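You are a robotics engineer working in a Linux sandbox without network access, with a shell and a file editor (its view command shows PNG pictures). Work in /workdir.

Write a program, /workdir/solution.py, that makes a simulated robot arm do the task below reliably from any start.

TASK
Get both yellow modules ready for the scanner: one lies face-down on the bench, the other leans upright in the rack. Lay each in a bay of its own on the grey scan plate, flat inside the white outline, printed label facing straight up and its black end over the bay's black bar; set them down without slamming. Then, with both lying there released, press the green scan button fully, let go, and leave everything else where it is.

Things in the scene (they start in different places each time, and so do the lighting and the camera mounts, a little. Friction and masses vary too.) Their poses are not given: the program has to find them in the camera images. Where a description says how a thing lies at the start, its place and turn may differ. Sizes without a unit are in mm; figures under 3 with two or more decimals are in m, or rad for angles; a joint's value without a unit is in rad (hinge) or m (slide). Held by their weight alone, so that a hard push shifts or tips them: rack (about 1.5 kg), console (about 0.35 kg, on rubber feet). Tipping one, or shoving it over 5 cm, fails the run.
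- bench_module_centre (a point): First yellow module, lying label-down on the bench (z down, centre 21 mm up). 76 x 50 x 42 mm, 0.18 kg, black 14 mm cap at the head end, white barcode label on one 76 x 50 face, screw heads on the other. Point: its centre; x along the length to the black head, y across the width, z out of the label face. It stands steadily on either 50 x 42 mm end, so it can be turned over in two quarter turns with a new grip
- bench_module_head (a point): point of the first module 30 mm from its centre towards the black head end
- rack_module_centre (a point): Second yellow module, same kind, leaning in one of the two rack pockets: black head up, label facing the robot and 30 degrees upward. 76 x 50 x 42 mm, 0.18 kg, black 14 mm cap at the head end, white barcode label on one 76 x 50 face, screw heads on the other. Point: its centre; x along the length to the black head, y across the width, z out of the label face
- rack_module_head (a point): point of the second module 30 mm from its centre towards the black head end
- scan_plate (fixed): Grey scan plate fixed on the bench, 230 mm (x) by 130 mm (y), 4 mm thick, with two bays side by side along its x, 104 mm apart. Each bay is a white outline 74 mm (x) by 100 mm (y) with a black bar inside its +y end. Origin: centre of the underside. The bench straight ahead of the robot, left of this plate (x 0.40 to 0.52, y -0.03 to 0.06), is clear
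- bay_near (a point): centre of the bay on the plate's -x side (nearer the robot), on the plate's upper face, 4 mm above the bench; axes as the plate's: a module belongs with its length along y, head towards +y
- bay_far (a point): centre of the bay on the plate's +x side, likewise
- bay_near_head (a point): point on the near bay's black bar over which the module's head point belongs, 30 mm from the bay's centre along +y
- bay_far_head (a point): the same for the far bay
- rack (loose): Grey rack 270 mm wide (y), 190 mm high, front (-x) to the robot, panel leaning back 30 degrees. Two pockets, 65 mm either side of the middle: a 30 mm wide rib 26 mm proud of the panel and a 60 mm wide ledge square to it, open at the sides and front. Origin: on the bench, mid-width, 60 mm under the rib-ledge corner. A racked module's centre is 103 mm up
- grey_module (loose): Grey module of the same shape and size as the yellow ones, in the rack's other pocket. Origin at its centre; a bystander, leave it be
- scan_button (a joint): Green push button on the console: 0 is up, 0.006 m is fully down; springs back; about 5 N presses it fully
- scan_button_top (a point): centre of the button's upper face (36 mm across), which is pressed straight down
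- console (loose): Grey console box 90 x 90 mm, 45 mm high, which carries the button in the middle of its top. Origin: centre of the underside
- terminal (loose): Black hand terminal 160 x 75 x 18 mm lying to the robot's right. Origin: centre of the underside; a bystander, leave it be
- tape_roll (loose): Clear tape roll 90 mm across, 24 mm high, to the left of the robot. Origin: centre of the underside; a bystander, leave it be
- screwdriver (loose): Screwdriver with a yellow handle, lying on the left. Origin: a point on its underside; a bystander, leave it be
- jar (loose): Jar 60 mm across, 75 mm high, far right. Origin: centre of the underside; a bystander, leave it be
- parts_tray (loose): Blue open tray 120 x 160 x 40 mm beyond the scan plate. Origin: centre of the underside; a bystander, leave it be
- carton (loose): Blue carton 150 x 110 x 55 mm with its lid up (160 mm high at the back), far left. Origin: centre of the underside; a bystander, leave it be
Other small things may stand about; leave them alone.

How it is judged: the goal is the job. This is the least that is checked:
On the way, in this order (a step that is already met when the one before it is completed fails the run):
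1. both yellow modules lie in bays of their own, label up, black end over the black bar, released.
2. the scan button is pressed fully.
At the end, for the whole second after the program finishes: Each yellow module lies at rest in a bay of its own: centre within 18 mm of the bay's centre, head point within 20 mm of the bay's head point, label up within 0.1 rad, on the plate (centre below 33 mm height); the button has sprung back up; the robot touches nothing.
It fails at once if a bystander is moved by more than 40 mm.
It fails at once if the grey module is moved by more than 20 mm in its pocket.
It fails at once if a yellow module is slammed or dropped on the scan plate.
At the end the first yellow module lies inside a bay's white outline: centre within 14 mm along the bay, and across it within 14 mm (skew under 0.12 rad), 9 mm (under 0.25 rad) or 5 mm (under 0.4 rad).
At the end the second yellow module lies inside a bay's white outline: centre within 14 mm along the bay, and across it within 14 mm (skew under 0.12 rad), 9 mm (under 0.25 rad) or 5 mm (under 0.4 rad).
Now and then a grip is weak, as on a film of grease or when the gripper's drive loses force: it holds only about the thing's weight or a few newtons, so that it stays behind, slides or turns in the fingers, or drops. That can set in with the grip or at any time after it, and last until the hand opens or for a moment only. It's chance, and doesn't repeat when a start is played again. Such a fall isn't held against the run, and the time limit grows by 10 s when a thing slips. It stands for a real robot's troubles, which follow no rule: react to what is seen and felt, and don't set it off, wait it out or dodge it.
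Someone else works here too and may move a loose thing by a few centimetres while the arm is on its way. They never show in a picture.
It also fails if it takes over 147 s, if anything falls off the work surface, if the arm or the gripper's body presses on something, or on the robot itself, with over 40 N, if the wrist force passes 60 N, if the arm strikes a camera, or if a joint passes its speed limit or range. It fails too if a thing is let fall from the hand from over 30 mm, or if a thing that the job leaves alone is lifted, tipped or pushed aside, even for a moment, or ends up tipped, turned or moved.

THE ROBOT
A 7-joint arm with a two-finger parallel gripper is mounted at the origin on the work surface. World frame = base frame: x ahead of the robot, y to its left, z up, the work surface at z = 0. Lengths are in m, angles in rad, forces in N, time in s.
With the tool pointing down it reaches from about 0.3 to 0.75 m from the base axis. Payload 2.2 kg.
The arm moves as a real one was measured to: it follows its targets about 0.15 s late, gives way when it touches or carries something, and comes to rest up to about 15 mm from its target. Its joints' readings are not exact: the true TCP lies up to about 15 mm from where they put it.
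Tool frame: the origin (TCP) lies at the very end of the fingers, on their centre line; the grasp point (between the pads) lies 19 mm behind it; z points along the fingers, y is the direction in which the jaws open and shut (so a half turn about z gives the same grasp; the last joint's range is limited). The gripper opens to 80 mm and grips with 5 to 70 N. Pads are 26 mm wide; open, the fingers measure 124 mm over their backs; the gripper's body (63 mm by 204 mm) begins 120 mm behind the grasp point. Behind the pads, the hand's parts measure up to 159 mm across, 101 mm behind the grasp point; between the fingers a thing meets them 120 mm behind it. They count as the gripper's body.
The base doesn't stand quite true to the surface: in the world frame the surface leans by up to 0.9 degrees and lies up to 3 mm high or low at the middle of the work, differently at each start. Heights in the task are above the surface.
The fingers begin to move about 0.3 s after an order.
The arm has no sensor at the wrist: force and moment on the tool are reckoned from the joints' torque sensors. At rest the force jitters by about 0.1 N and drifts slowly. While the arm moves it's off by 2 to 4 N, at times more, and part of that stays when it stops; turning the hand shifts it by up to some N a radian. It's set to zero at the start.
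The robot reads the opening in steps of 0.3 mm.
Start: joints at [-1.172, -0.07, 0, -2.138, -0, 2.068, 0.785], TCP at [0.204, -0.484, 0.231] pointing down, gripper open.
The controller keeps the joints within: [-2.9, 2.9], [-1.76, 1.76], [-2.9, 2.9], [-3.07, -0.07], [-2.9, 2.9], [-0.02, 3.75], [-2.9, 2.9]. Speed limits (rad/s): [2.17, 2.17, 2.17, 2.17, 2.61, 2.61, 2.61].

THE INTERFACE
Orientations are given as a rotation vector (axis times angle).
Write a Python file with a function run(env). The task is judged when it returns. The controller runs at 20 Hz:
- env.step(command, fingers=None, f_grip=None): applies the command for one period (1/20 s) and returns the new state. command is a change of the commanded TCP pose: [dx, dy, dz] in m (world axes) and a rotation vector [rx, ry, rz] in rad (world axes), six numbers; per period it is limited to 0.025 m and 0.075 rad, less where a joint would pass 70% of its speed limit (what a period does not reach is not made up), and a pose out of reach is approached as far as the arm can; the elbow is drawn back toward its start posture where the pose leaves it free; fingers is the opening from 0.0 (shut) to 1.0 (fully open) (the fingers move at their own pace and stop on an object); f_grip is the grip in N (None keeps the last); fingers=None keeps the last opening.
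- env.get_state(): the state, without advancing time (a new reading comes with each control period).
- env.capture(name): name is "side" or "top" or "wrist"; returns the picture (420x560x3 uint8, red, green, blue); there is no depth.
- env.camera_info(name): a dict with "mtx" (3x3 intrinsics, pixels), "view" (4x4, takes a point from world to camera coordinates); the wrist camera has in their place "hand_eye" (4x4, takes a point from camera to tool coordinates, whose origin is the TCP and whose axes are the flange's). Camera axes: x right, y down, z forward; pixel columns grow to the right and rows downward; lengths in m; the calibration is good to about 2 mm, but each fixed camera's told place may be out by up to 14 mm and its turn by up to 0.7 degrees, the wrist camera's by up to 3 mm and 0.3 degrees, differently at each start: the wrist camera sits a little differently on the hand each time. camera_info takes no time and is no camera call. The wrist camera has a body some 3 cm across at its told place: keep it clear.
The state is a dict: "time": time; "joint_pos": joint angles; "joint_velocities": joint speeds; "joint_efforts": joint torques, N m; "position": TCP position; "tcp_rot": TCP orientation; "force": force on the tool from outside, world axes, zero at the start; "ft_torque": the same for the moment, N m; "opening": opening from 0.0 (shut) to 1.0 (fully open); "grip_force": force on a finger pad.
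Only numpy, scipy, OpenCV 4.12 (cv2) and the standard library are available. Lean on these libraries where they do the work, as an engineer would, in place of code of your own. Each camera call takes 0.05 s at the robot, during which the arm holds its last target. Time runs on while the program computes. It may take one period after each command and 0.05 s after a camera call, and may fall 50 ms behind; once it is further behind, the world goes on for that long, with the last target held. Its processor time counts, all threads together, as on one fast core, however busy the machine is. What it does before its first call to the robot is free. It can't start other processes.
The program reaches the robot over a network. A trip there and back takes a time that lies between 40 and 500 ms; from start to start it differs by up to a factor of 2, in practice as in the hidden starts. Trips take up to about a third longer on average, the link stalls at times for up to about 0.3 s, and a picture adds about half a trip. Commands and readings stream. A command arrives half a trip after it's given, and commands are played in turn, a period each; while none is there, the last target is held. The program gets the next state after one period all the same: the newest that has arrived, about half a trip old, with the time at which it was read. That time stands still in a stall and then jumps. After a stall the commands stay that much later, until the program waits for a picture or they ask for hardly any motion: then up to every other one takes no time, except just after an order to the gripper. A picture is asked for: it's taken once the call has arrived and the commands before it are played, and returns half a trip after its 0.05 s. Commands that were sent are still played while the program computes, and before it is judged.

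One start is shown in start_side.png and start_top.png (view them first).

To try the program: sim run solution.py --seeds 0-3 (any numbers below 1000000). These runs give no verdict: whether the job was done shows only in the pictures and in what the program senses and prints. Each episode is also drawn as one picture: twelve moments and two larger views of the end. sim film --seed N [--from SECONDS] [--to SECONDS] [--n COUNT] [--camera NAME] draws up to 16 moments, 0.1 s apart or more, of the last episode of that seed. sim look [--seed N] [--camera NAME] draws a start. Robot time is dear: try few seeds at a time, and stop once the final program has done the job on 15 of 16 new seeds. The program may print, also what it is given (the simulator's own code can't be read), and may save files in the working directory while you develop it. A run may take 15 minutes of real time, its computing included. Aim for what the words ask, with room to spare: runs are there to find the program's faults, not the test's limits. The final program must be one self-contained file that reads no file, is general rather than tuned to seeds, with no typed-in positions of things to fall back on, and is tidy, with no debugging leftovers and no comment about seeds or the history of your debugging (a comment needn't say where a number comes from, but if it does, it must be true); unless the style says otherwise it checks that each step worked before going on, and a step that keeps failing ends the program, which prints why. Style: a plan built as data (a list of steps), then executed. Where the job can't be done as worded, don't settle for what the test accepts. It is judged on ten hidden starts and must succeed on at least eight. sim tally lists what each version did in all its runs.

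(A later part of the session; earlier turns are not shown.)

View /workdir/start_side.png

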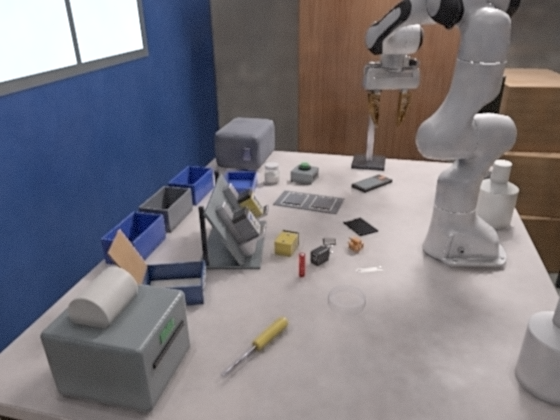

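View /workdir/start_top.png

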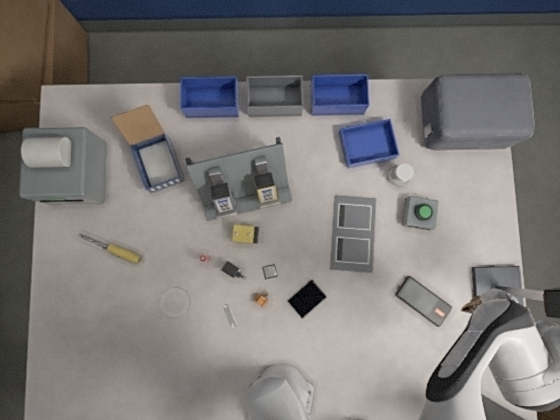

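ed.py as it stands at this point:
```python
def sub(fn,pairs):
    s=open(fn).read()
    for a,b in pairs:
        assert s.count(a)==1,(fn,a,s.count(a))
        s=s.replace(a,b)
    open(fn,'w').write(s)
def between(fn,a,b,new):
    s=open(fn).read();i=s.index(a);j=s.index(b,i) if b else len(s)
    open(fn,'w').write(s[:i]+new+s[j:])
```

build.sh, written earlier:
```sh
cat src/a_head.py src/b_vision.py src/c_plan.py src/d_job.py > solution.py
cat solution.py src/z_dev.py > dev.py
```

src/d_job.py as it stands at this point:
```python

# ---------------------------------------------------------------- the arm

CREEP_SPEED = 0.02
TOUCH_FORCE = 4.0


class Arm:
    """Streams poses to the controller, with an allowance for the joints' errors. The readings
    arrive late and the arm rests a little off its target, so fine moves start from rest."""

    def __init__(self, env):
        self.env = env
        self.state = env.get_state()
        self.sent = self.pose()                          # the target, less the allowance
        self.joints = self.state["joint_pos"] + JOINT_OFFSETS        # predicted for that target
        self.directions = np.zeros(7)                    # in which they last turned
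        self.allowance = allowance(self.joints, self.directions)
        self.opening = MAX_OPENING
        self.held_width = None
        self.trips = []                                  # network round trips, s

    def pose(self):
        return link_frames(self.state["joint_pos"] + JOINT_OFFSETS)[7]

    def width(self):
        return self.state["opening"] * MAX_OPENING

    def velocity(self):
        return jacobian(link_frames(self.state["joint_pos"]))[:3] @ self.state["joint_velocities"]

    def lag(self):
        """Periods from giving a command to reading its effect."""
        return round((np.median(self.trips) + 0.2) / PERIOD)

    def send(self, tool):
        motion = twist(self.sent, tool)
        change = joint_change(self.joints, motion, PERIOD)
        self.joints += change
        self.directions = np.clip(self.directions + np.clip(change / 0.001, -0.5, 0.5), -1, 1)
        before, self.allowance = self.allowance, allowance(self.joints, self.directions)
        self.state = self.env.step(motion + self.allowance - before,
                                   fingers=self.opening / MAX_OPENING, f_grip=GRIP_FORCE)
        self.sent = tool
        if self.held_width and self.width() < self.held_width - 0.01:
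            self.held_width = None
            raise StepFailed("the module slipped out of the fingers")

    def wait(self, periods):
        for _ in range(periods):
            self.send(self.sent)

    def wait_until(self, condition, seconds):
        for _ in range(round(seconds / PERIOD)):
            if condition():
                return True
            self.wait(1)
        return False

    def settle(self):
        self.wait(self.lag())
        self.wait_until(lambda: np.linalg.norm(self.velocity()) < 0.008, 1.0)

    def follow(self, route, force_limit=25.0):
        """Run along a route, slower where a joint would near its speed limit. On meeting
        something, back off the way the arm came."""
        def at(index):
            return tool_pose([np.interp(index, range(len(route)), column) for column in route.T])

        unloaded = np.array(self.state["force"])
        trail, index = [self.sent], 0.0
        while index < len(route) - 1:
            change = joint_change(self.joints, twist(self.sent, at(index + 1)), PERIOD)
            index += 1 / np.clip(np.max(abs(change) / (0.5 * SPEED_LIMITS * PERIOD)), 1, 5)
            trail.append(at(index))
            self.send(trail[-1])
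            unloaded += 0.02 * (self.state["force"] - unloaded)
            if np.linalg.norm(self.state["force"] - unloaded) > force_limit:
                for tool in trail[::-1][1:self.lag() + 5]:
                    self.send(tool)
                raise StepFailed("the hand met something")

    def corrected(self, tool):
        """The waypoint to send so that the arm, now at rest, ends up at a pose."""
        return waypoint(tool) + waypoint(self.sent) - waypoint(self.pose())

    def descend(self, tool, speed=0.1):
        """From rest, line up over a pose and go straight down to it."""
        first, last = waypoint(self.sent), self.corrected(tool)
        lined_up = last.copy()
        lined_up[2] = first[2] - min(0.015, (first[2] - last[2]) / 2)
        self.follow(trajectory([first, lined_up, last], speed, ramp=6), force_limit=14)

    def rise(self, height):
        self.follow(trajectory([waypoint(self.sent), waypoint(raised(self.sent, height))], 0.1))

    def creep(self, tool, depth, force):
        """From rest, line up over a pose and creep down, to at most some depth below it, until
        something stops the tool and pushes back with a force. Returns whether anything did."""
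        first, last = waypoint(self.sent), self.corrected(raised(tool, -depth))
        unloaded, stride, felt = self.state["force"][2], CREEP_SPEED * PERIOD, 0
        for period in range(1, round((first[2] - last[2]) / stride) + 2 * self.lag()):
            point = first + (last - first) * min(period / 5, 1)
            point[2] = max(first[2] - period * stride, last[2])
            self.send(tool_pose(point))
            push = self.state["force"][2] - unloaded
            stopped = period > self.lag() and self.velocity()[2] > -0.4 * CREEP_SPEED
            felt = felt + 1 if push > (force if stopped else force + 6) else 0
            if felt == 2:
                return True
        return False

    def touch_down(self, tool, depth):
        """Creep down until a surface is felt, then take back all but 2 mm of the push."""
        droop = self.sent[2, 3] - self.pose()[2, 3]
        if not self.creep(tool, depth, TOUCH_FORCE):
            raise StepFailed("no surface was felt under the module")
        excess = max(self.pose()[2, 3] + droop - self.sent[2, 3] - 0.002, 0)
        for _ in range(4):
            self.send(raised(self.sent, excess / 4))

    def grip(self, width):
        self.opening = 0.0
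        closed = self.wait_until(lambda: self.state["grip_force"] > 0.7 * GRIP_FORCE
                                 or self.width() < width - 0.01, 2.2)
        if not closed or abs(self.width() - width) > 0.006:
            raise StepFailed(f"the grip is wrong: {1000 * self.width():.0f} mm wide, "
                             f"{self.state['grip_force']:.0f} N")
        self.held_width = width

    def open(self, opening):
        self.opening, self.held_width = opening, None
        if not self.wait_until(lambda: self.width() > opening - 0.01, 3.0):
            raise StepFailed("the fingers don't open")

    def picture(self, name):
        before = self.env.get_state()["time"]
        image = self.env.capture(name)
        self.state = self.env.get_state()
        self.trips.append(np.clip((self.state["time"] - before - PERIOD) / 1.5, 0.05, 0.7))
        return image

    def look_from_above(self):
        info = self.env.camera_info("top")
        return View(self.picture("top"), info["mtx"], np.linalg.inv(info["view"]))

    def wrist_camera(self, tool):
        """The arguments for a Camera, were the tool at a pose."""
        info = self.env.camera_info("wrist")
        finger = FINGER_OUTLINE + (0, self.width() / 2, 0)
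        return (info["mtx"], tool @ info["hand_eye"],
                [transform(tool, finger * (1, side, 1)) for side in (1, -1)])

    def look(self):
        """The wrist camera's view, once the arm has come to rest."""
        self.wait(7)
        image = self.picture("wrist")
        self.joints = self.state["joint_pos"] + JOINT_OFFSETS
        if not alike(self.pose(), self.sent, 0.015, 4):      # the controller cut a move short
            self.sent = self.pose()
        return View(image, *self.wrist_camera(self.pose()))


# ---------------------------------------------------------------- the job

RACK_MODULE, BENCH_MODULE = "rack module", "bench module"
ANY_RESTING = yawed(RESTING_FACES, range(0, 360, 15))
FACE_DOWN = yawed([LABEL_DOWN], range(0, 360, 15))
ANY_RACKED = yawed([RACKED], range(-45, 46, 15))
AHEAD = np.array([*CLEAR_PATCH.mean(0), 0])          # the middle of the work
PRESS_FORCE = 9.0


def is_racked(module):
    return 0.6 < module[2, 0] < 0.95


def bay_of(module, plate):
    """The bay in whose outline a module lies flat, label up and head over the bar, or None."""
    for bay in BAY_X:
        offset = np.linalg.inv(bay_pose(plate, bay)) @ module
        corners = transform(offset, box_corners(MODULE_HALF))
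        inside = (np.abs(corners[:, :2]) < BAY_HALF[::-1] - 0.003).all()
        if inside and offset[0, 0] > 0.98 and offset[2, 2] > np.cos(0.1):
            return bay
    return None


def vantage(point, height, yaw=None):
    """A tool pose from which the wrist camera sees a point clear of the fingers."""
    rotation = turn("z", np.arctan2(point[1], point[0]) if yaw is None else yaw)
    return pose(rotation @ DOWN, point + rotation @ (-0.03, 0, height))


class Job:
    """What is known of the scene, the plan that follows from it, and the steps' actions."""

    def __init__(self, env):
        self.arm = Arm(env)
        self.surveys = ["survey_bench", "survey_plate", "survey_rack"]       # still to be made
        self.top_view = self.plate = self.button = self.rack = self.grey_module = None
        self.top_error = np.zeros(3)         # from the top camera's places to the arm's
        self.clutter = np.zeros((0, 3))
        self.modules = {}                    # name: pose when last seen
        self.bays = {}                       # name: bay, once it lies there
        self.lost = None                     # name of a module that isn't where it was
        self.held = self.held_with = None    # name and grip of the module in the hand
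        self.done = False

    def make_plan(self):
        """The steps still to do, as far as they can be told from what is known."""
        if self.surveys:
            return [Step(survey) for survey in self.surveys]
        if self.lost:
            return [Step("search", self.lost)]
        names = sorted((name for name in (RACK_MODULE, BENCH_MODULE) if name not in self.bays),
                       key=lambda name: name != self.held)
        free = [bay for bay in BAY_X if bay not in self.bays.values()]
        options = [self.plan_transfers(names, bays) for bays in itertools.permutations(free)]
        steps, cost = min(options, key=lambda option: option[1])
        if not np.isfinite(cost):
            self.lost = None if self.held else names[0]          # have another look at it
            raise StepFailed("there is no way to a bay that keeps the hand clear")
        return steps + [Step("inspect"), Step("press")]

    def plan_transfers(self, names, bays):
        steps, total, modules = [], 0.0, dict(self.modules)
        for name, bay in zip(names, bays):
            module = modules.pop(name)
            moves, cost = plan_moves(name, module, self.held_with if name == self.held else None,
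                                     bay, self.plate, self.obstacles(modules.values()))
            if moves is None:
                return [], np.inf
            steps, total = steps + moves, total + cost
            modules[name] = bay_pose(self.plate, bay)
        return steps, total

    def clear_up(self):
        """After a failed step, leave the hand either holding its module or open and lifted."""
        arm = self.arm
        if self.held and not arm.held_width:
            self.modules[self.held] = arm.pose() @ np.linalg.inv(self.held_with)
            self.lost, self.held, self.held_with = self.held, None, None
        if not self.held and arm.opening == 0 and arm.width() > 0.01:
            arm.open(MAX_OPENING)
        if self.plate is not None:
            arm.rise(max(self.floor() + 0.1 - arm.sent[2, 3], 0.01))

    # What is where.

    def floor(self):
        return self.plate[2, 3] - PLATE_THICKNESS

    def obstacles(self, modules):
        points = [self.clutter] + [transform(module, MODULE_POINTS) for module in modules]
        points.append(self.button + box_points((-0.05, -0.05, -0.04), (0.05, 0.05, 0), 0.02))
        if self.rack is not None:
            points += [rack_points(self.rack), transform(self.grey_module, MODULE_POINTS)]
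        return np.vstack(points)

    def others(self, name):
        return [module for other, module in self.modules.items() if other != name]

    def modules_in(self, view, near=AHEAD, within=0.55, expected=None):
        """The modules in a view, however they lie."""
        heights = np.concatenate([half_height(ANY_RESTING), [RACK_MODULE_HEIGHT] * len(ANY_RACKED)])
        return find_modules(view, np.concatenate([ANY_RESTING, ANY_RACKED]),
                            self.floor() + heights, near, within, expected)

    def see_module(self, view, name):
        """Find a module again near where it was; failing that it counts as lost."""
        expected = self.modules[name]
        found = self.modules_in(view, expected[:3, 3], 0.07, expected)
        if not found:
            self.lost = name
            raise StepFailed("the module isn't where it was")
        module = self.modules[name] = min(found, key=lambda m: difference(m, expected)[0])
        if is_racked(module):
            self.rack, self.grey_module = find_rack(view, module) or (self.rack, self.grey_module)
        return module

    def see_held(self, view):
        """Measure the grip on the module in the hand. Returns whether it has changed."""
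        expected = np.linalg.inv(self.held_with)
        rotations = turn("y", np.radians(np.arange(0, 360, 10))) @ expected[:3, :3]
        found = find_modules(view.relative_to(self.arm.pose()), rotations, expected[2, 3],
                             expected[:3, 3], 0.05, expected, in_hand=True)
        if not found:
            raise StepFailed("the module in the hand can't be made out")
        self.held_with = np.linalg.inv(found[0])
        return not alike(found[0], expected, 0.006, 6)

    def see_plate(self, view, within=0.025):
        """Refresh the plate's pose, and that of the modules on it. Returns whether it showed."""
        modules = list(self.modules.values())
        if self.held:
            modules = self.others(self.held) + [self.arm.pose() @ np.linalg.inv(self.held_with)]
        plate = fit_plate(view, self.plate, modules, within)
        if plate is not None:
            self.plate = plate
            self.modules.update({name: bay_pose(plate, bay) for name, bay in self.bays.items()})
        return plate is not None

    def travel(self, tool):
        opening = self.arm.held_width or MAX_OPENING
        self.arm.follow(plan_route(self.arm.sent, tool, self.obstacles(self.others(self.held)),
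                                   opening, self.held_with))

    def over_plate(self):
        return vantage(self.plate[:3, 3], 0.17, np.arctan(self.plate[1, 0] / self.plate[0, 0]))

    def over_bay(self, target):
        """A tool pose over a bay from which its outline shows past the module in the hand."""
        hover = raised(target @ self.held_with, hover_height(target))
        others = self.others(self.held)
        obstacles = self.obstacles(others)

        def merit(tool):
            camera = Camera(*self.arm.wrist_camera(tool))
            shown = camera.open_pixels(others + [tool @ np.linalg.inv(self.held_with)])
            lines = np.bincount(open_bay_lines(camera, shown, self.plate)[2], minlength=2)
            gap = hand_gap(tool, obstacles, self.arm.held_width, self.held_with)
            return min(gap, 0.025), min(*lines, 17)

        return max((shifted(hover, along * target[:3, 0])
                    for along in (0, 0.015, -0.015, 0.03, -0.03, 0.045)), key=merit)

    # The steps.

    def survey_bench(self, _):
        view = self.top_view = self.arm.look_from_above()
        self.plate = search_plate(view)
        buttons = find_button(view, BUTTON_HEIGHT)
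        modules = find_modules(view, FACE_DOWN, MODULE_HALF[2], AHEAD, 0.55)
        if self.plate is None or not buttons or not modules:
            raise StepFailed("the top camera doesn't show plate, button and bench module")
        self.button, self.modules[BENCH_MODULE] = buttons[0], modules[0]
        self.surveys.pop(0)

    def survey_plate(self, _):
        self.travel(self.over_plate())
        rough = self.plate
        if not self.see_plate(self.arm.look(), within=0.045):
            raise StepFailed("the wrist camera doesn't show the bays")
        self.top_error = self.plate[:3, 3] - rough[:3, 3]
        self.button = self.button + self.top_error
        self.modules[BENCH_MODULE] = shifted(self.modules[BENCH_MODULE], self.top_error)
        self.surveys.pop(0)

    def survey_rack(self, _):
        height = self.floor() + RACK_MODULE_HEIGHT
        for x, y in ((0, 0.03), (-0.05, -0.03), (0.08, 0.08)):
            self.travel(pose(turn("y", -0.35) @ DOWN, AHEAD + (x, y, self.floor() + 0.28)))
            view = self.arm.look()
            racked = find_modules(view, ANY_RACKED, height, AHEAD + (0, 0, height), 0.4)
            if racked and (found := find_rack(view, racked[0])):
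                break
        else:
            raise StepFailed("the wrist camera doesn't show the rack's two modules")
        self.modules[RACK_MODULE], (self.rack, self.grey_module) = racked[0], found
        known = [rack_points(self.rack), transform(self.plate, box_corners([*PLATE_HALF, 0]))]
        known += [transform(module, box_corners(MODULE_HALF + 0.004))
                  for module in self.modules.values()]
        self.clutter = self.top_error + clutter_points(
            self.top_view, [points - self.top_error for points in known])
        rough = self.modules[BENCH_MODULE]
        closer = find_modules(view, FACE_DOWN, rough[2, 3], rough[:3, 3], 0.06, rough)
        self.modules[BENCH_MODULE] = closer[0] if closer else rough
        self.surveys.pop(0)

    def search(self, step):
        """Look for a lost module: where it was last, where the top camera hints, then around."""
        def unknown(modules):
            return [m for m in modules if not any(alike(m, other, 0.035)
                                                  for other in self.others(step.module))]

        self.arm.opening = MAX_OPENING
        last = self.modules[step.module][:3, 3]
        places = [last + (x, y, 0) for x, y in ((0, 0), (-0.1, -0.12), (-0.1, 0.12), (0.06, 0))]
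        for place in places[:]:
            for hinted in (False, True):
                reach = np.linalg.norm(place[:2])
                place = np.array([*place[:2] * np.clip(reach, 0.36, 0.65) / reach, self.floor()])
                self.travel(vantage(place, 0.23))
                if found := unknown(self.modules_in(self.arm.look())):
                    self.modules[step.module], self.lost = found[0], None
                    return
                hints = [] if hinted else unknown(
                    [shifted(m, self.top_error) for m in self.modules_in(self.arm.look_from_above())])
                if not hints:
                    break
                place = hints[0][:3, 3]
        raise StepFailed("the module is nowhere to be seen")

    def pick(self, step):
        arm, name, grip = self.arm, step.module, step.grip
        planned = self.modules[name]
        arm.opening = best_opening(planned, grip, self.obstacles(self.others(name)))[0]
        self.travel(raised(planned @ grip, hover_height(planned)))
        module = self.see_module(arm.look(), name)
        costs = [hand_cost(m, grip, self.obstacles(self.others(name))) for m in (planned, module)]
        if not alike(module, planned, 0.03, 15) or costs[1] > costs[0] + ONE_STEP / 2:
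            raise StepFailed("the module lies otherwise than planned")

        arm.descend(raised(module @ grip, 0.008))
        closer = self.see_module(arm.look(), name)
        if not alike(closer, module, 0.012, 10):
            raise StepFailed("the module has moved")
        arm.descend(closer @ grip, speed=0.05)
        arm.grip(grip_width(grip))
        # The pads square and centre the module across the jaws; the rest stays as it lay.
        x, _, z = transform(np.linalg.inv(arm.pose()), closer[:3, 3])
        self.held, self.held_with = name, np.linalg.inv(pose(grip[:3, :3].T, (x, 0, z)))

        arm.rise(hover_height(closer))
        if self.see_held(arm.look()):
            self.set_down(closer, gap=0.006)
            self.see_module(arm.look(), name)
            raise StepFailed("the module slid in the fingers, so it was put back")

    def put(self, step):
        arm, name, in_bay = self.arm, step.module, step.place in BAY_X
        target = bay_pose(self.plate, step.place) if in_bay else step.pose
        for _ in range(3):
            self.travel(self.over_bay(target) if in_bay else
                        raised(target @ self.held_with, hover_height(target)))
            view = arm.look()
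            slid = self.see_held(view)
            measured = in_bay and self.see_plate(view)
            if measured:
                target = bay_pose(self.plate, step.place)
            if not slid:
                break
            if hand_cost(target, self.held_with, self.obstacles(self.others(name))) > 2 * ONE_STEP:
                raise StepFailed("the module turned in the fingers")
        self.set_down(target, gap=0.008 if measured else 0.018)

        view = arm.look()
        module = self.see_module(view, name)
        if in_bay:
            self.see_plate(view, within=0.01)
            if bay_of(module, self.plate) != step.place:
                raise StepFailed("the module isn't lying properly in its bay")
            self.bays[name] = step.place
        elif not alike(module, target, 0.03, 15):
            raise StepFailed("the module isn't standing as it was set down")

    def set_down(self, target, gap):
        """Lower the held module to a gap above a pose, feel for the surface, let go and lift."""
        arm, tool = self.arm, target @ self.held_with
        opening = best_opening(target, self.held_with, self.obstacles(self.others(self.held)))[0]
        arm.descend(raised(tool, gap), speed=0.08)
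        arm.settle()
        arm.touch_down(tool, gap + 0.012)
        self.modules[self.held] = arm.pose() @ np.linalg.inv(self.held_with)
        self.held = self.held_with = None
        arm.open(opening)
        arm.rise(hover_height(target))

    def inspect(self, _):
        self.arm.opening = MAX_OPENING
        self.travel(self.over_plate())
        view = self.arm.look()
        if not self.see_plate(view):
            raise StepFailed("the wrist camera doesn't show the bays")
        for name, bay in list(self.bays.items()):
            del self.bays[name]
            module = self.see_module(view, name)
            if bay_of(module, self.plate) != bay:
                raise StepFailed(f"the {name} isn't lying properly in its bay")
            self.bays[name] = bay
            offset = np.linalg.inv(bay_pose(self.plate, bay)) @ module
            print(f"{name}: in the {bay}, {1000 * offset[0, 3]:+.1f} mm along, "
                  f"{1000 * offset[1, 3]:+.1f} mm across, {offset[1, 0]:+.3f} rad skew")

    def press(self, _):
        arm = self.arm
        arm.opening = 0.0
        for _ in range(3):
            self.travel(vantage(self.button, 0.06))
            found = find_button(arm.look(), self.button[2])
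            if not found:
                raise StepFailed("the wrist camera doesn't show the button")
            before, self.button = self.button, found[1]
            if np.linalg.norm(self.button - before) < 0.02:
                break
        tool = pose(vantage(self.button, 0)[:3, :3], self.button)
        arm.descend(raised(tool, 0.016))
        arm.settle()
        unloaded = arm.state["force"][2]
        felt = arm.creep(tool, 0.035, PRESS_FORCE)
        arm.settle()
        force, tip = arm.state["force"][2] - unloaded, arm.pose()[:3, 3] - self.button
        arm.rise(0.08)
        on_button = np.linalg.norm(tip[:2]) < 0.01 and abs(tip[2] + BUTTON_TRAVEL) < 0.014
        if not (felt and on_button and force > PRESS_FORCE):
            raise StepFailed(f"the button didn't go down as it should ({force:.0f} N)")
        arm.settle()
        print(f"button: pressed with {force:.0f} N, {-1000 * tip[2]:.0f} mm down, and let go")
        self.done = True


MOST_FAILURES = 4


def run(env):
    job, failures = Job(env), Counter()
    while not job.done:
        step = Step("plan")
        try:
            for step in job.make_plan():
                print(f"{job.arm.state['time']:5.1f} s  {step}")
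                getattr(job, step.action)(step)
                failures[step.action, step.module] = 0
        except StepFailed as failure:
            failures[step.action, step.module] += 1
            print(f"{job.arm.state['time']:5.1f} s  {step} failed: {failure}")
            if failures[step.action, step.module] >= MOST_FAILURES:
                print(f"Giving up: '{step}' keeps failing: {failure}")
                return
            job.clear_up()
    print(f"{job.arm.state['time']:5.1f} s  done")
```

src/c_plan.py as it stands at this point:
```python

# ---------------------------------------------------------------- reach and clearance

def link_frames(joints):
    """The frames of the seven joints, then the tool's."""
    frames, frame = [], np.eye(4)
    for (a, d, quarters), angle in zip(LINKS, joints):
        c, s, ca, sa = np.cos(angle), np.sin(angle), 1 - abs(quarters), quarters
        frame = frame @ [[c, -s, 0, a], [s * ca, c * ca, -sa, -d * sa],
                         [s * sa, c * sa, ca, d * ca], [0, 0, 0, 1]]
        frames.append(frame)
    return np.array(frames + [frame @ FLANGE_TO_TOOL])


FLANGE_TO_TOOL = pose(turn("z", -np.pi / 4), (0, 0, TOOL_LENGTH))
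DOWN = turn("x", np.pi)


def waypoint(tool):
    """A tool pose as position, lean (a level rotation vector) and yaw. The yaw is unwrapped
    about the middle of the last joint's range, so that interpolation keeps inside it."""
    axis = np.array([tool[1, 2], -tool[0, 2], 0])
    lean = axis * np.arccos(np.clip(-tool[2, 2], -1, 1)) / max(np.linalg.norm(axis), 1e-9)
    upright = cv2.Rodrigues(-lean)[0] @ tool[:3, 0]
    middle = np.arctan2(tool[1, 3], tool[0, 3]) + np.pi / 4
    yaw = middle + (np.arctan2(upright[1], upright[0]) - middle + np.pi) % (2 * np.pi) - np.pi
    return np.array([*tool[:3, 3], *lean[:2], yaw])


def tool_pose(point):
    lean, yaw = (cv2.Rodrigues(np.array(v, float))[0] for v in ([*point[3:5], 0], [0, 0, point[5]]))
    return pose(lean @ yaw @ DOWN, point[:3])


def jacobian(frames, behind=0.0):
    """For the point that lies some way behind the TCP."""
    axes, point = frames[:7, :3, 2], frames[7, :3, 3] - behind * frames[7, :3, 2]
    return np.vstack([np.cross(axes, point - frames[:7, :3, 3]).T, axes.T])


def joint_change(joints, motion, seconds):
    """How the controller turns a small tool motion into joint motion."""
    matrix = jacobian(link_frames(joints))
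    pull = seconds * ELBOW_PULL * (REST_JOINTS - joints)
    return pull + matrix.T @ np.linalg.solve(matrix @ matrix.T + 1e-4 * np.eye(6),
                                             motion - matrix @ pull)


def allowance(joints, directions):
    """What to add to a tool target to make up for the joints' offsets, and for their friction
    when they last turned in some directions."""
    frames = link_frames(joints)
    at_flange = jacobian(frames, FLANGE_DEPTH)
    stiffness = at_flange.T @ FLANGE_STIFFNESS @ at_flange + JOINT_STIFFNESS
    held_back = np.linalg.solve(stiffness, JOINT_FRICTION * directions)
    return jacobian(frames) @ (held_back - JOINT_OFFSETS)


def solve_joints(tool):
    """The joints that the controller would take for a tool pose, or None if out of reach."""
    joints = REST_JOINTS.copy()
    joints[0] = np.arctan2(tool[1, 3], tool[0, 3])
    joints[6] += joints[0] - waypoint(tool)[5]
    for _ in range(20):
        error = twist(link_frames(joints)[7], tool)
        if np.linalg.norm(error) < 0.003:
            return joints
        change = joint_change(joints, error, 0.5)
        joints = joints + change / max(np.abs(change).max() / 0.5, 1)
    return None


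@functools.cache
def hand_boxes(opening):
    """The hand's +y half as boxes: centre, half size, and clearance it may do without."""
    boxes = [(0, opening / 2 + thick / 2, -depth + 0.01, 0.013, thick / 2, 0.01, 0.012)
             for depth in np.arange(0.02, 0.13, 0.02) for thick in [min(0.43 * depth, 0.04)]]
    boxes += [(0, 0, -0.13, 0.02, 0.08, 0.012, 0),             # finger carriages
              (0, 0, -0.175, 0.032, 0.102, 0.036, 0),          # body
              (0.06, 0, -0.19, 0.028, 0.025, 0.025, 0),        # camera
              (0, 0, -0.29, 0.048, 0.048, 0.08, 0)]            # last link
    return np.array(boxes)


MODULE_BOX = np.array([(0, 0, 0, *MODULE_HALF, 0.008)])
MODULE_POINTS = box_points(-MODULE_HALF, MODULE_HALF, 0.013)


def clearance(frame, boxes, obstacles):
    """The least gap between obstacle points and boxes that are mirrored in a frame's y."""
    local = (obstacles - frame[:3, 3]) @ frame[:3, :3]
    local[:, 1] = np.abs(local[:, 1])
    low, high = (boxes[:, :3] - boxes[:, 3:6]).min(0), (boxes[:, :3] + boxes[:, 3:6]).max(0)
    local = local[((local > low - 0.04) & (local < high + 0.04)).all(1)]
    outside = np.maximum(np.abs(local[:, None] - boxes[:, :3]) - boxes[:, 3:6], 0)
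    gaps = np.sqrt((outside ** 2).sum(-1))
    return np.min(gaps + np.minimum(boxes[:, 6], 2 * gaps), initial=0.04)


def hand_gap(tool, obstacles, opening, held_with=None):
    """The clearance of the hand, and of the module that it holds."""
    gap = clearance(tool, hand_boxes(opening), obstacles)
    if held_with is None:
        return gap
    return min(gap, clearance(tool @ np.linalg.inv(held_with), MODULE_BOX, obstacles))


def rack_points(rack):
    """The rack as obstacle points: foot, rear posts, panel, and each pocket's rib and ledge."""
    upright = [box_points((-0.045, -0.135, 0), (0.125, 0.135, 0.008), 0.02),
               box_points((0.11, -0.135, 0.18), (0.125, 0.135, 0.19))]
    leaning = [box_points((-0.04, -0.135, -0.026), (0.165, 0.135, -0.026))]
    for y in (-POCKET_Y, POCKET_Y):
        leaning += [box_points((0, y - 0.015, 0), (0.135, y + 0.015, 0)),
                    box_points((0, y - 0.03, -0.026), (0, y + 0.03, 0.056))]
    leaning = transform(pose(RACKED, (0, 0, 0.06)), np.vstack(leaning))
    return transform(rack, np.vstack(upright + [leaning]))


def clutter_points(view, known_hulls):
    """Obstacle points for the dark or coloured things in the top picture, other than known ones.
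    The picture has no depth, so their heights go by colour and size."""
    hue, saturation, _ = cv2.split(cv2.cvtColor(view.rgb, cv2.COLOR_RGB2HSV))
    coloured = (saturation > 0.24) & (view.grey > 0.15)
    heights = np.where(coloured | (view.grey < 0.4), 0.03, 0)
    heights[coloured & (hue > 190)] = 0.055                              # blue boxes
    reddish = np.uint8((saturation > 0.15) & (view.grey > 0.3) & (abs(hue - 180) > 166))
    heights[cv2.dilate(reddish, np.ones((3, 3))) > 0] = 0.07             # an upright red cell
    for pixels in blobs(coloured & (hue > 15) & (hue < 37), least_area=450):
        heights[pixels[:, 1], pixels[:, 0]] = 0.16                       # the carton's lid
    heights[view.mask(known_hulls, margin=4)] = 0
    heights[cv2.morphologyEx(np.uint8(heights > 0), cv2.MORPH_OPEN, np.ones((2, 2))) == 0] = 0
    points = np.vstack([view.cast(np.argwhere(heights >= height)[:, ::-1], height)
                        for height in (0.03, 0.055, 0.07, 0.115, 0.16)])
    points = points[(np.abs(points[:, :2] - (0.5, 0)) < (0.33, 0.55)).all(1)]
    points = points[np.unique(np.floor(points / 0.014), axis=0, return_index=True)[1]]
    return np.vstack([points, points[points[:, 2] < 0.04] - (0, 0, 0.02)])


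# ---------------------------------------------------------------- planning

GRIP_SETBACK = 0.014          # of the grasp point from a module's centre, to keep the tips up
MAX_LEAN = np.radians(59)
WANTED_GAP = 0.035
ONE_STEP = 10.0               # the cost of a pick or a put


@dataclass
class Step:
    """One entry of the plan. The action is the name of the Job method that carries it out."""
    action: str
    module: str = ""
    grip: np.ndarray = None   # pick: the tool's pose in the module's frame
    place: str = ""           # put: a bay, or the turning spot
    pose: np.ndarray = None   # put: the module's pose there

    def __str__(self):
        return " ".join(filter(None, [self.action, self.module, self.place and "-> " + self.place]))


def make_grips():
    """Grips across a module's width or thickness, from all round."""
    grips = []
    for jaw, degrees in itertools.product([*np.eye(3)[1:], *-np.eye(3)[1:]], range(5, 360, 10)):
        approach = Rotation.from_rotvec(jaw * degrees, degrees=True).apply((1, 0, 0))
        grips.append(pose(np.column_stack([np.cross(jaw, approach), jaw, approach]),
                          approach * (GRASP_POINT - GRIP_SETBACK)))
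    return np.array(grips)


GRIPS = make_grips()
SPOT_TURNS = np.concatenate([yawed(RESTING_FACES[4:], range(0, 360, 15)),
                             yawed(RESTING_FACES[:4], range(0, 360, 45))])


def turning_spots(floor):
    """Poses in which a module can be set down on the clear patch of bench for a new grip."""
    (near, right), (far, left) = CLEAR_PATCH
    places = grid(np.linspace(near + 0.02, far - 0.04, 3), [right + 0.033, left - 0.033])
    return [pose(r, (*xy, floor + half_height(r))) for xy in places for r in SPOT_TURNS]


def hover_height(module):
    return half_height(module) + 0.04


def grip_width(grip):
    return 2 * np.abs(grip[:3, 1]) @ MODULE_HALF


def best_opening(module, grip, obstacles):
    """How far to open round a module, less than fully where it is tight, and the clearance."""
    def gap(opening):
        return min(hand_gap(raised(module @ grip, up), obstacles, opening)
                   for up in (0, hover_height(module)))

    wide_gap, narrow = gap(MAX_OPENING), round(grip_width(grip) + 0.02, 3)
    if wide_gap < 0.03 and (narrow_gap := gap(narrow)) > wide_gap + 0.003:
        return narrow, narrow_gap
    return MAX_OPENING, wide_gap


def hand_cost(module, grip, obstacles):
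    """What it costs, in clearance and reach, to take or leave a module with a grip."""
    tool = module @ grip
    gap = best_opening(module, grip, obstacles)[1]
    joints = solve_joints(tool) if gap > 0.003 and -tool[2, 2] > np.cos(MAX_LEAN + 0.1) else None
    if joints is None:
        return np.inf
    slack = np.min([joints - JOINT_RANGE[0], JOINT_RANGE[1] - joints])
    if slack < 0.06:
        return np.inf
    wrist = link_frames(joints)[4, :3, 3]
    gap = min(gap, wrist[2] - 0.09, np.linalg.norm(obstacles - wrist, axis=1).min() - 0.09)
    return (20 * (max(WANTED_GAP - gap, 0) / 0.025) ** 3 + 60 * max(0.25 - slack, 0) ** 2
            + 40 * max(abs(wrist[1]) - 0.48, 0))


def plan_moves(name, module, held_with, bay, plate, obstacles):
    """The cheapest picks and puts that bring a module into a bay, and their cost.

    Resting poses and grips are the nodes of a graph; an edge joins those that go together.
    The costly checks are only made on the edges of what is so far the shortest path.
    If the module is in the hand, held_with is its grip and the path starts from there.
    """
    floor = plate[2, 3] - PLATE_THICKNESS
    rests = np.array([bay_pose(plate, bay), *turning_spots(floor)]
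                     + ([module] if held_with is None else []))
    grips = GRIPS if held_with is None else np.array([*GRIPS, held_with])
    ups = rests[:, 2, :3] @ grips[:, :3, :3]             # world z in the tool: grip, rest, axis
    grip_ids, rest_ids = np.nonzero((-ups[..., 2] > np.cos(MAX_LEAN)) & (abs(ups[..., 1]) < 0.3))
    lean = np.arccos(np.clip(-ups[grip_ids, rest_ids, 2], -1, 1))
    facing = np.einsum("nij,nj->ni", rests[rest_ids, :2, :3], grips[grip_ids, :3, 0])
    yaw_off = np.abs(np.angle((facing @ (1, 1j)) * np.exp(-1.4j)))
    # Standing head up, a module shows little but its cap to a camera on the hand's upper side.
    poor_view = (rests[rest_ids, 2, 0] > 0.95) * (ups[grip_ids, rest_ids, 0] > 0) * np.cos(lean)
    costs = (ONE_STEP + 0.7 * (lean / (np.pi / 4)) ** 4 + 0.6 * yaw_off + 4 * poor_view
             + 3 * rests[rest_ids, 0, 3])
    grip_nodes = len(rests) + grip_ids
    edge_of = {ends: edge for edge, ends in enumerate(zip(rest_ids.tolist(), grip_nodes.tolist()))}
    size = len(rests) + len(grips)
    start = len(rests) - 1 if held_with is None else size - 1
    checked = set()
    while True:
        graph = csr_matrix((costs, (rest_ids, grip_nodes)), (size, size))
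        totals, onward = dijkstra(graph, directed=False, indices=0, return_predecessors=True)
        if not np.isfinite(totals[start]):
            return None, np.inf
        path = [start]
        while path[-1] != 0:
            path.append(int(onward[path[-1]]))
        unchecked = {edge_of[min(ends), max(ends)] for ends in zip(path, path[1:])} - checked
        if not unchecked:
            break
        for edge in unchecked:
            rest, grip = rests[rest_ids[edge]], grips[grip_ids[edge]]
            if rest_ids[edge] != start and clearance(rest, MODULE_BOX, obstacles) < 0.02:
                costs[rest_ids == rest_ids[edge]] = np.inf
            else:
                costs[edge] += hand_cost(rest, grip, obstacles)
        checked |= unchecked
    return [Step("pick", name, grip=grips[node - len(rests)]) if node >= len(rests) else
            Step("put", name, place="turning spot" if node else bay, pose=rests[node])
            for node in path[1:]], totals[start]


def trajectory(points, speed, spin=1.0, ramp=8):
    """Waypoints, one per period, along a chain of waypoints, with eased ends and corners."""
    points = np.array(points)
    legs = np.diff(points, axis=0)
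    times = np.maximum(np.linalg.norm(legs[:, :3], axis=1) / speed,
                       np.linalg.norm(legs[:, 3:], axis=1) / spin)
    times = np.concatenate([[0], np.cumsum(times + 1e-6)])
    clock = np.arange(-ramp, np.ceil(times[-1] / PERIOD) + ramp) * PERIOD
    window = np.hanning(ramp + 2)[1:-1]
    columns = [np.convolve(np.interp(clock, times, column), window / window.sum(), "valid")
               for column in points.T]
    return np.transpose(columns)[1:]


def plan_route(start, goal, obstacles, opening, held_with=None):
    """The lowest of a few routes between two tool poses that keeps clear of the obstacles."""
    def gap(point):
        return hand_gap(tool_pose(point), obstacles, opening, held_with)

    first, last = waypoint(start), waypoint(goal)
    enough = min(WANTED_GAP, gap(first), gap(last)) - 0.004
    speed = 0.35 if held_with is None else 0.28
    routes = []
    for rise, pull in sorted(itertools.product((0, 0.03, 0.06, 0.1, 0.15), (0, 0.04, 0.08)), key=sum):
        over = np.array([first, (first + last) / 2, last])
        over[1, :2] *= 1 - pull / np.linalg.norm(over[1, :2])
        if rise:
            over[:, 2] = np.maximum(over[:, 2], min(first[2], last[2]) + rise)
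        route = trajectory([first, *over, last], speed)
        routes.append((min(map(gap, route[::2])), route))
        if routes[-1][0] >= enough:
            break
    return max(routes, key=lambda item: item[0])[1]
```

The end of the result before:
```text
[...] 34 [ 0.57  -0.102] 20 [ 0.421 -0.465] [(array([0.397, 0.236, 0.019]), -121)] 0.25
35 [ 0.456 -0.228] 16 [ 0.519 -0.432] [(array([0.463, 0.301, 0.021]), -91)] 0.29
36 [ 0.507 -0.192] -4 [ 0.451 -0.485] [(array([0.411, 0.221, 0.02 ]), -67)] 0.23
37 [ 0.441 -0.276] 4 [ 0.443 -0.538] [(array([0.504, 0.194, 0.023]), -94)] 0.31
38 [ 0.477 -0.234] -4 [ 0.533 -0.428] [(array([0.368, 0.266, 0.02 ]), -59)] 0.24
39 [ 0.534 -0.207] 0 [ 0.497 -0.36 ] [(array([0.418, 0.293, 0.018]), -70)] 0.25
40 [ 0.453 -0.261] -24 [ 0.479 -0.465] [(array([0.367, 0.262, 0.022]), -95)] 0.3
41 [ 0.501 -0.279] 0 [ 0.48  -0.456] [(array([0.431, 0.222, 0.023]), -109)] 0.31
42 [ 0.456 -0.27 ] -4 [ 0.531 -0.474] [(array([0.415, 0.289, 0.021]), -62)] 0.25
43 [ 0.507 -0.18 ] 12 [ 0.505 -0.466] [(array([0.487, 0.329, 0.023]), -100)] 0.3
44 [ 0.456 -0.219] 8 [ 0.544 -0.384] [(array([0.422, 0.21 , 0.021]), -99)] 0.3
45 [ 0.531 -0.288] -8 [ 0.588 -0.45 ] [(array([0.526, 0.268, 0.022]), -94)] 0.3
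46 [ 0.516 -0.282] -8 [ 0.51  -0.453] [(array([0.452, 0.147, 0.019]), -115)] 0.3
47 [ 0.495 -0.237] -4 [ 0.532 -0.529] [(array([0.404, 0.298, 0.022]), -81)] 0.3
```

```bash
cd /workdir && cat > e4.py <<'E'
from ed import *
f='src/d_job.py'
sub(f,[
('''    def look_from_above(self):
        info = self.env.camera_info("top")
        return View(self.picture("top"), info["mtx"], np.linalg.inv(info["view"]))
''','''    def look_with(self, fixed_camera):
        info = self.env.camera_info(fixed_camera)
        return View(self.picture(fixed_camera), info["mtx"], np.linalg.inv(info["view"]))
'''),
("self.top_view = self.arm.look_from_above()",'self.top_view = self.arm.look_with("top")'),
("BAY_HALF[::-1] - 0.003","BAY_HALF[::-1] - 0.002"),
('''            self.modules[self.held] = arm.pose() @ np.linalg.inv(self.held_with)
            self.lost, self.held, self.held_with = self.held, None, None
        if not self.held and arm.opening == 0''','''            self.modules[self.held] = fallen(self.held_pose(), self.floor())
            self.lost, self.held, self.held_with = self.held, None, None
        elif not self.held and arm.opening == 0'''),
('''either holding its module or open and lifted."""''','''lifted, and holding its module or nothing."""'''),
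('''            self.rack, self.grey_module = find_rack(view, module) or (self.rack, self.grey_module)
''','''            self.rack, self.grey_module = find_rack(view, module) or (self.rack, self.grey_module)
'''),
("self.others(self.held) + [self.arm.pose() @ np.linalg.inv(self.held_with)]","self.others(self.held) + [self.held_pose()]"),
("        self.modules[self.held] = arm.pose() @ np.linalg.inv(self.held_with)\n","        self.modules[self.held] = self.held_pose()\n"),
('''    def modules_in(self''','''    def held_pose(self):
        return self.arm.pose() @ np.linalg.inv(self.held_with)

    def held_cost(self, target):
        """What it would cost to leave the module in the hand at a pose."""
        return hand_cost(target, self.held_with, self.obstacles(self.others(self.held)))

    def modules_in(self'''),
('''def vantage(''','''def fallen(module, floor):
    """Where a module would lie had it dropped straight down onto its lowest face."""
    rotation = max(ANY_RESTING, key=lambda resting: np.trace(resting.T @ module[:3, :3]))
    return pose(rotation, (*module[:2, 3], floor + half_height(rotation)))


def vantage('''),
('''        if self.see_held(arm.look()):
            self.set_down(closer, gap=0.006)
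''','''        if self.see_held(arm.look()):
            if self.held_cost(closer) > 2 * ONE_STEP:
                raise StepFailed("the module turned in the fingers")
            self.set_down(closer, gap=0.012)
'''),
])
between(f,"    def over_bay(","    # The steps.",'''    def over_bay(self, target):
        """Tool poses over a bay; first those from which most of its outline shows past the
        module in the hand."""
        hover = raised(target @ self.held_with, hover_height(target))
        others = self.others(self.held)
        obstacles = self.obstacles(others)

        def merit(tool):
            camera = Camera(*self.arm.wrist_camera(tool))
            shown = camera.open_pixels(others + [tool @ np.linalg.inv(self.held_with)])
            shown = cv2.erode(shown, np.ones((25, 5)))       # the hand won't be exactly there
            lines = np.bincount(open_bay_lines(camera, shown, self.plate)[2], minlength=2)
            gap = hand_gap(tool, obstacles, self.arm.held_width, self.held_with)
            return min(gap, 0.025), min(*lines, 15)

        return sorted((shifted(hover, along * target[:3, 0])
                       for along in (0, -0.015, 0.015, -0.03, 0.03, -0.045, 0.045)),
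                      key=merit, reverse=True)

''')
between(f,"    def search(","    def pick(",'''    def search(self, step):
        """Look for a lost module where it should have fallen, where the fixed cameras hint,
        and round about, which also takes the arm out of those cameras' way."""
        def unknown(modules):
            return [m for m in modules if not any(alike(m, other, 0.035)
                                                  for other in self.others(step.module))]

        def guesses(last):
            for offset in ((0, 0, 0), (-0.1, -0.12, 0), (-0.1, 0.12, 0), (0.06, 0, 0)):
                yield shifted(last, offset)
                for camera in ("top", "side"):
                    yield from unknown(self.modules_in(self.arm.look_with(camera)))[:1]

        self.arm.opening = MAX_OPENING
        for guess in guesses(self.modules[step.module]):
            reach = np.linalg.norm(guess[:2, 3])
            place = np.array([*guess[:2, 3] * np.clip(reach, 0.38, 0.65) / reach, self.floor()])
            self.travel(vantage(place, 0.23))
            view = self.arm.look()
            if found := (unknown(self.modules_in(view))
                         or unknown(self.modules_in(view, guess[:3, 3], 0.06, guess))):
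                self.modules[step.module], self.lost = found[0], None
                return
        raise StepFailed("the module is nowhere to be seen")

''')
between(f,"        for _ in range(3):\n            self.travel(self.over_bay","        view = arm.look()\n        module = self.see_module(view, name)\n        if in_bay",'''        for attempt in range(3):
            self.travel(self.over_bay(target)[attempt] if in_bay else
                        raised(target @ self.held_with, hover_height(target)))
            view = arm.look()
            slid = self.see_held(view)
            measured = in_bay and self.see_plate(view)
            if measured:
                target = bay_pose(self.plate, step.place)
            if slid and self.held_cost(target) > 2 * ONE_STEP:
                raise StepFailed("the module turned in the fingers")
            if not slid and measured == in_bay:
                break
        self.set_down(target, gap=0.01 if measured else 0.018)

''')
sub('src/c_plan.py',[("4 * poor_view","8 * poor_view")])
E
python3 e4.py; sh build.sh; mkdir -p sides; for s in 0 3 4 9 13 21 28 31; do p=$(sim look --seed $s --camera side | awk '{print $NF}'); cp $p sides/$s.png; done; cat t_top.py; python3 -c "
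import pickle
log,pics=pickle.load(open('d/p1.pkl','rb'));print([(p[0],p[1]) for p in pics])
x=pickle.load(open('d/p0_21650900.pkl','rb'));print(type(x), x.keys() if isinstance(x,dict) else len(x))
import cv2;print(cv2.imread('sides/0.png').shape,cv2.imread('tops/0.png').shape)"; cat probe0.py
```

```text
from solution import *
from show import *
import pickle,time
np.set_printoptions(precision=3,suppress=True,linewidth=200)
log,pics=pickle.load(open('d/p1.pkl','rb'));i=pics[0][4]
out=[];L=[]
for s in range(48):
    im=np.ascontiguousarray(cv2.imread(f'tops/{s}.png')[:,:,::-1])
    v=View(im,i['mtx'],np.linalg.inv(i['view']));t=time.time()
    p=search_plate(v);b=find_button(v,.06);ms=find_modules(v,yawed([LABEL_DOWN],range(0,360,15)),.021,AHEAD,.55)
    yaw=lambda m:round(np.degrees(np.arctan2(m[1,0],m[0,0])))
    print(s,p[:2,3],yaw(p),b and b[0][:2],[(m[:3,3],yaw(m)) for m in ms],round(time.time()-t,2))
    L.append((p,b,ms))
pickle.dump(L,open('d/layouts.pkl','wb'))
[('start', 'top'), ('start', 'side'), ('start', 'wrist'), ('btn', 'wrist'), ('btnclosed', 'wrist'), ('plate', 'wrist'), ('plate2', 'wrist'), ('rack', 'wrist'), ('rack', 'side'), ('rack2', 'wrist'), ('mid', 'wrist'), ('mod0', 'wrist'), ('mod1', 'wrist'), ('mod1', 'side'), ('mod1', 'top'), ('st1', 'wrist'), ('st1', 'side'), ('st2', 'wrist'), ('st2', 'side'), ('pl', 'wrist'), ('pl', 'side')]
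<class 'dict'> dict_keys(['side', 'top', 'wrist', 's'])
(420, 560, 3) (420, 560, 3)
import numpy as np, cv2, pickle, time
def run(env):
    np.set_printoptions(precision=4,suppress=True)
    s=env.get_state(); print(s)
    out={}
    for n in ['side','top','wrist']:
        i=env.camera_info(n); print(n,i)
        im=env.capture(n); out[n]=(im,i); print(env.get_state()['time'])
    out['s']=s
    pickle.dump(out,open(f'/workdir/d/p0_{int(time.time()*1000)%100000000}.pkl','wb'))
    print([a for a in dir(env)])
```

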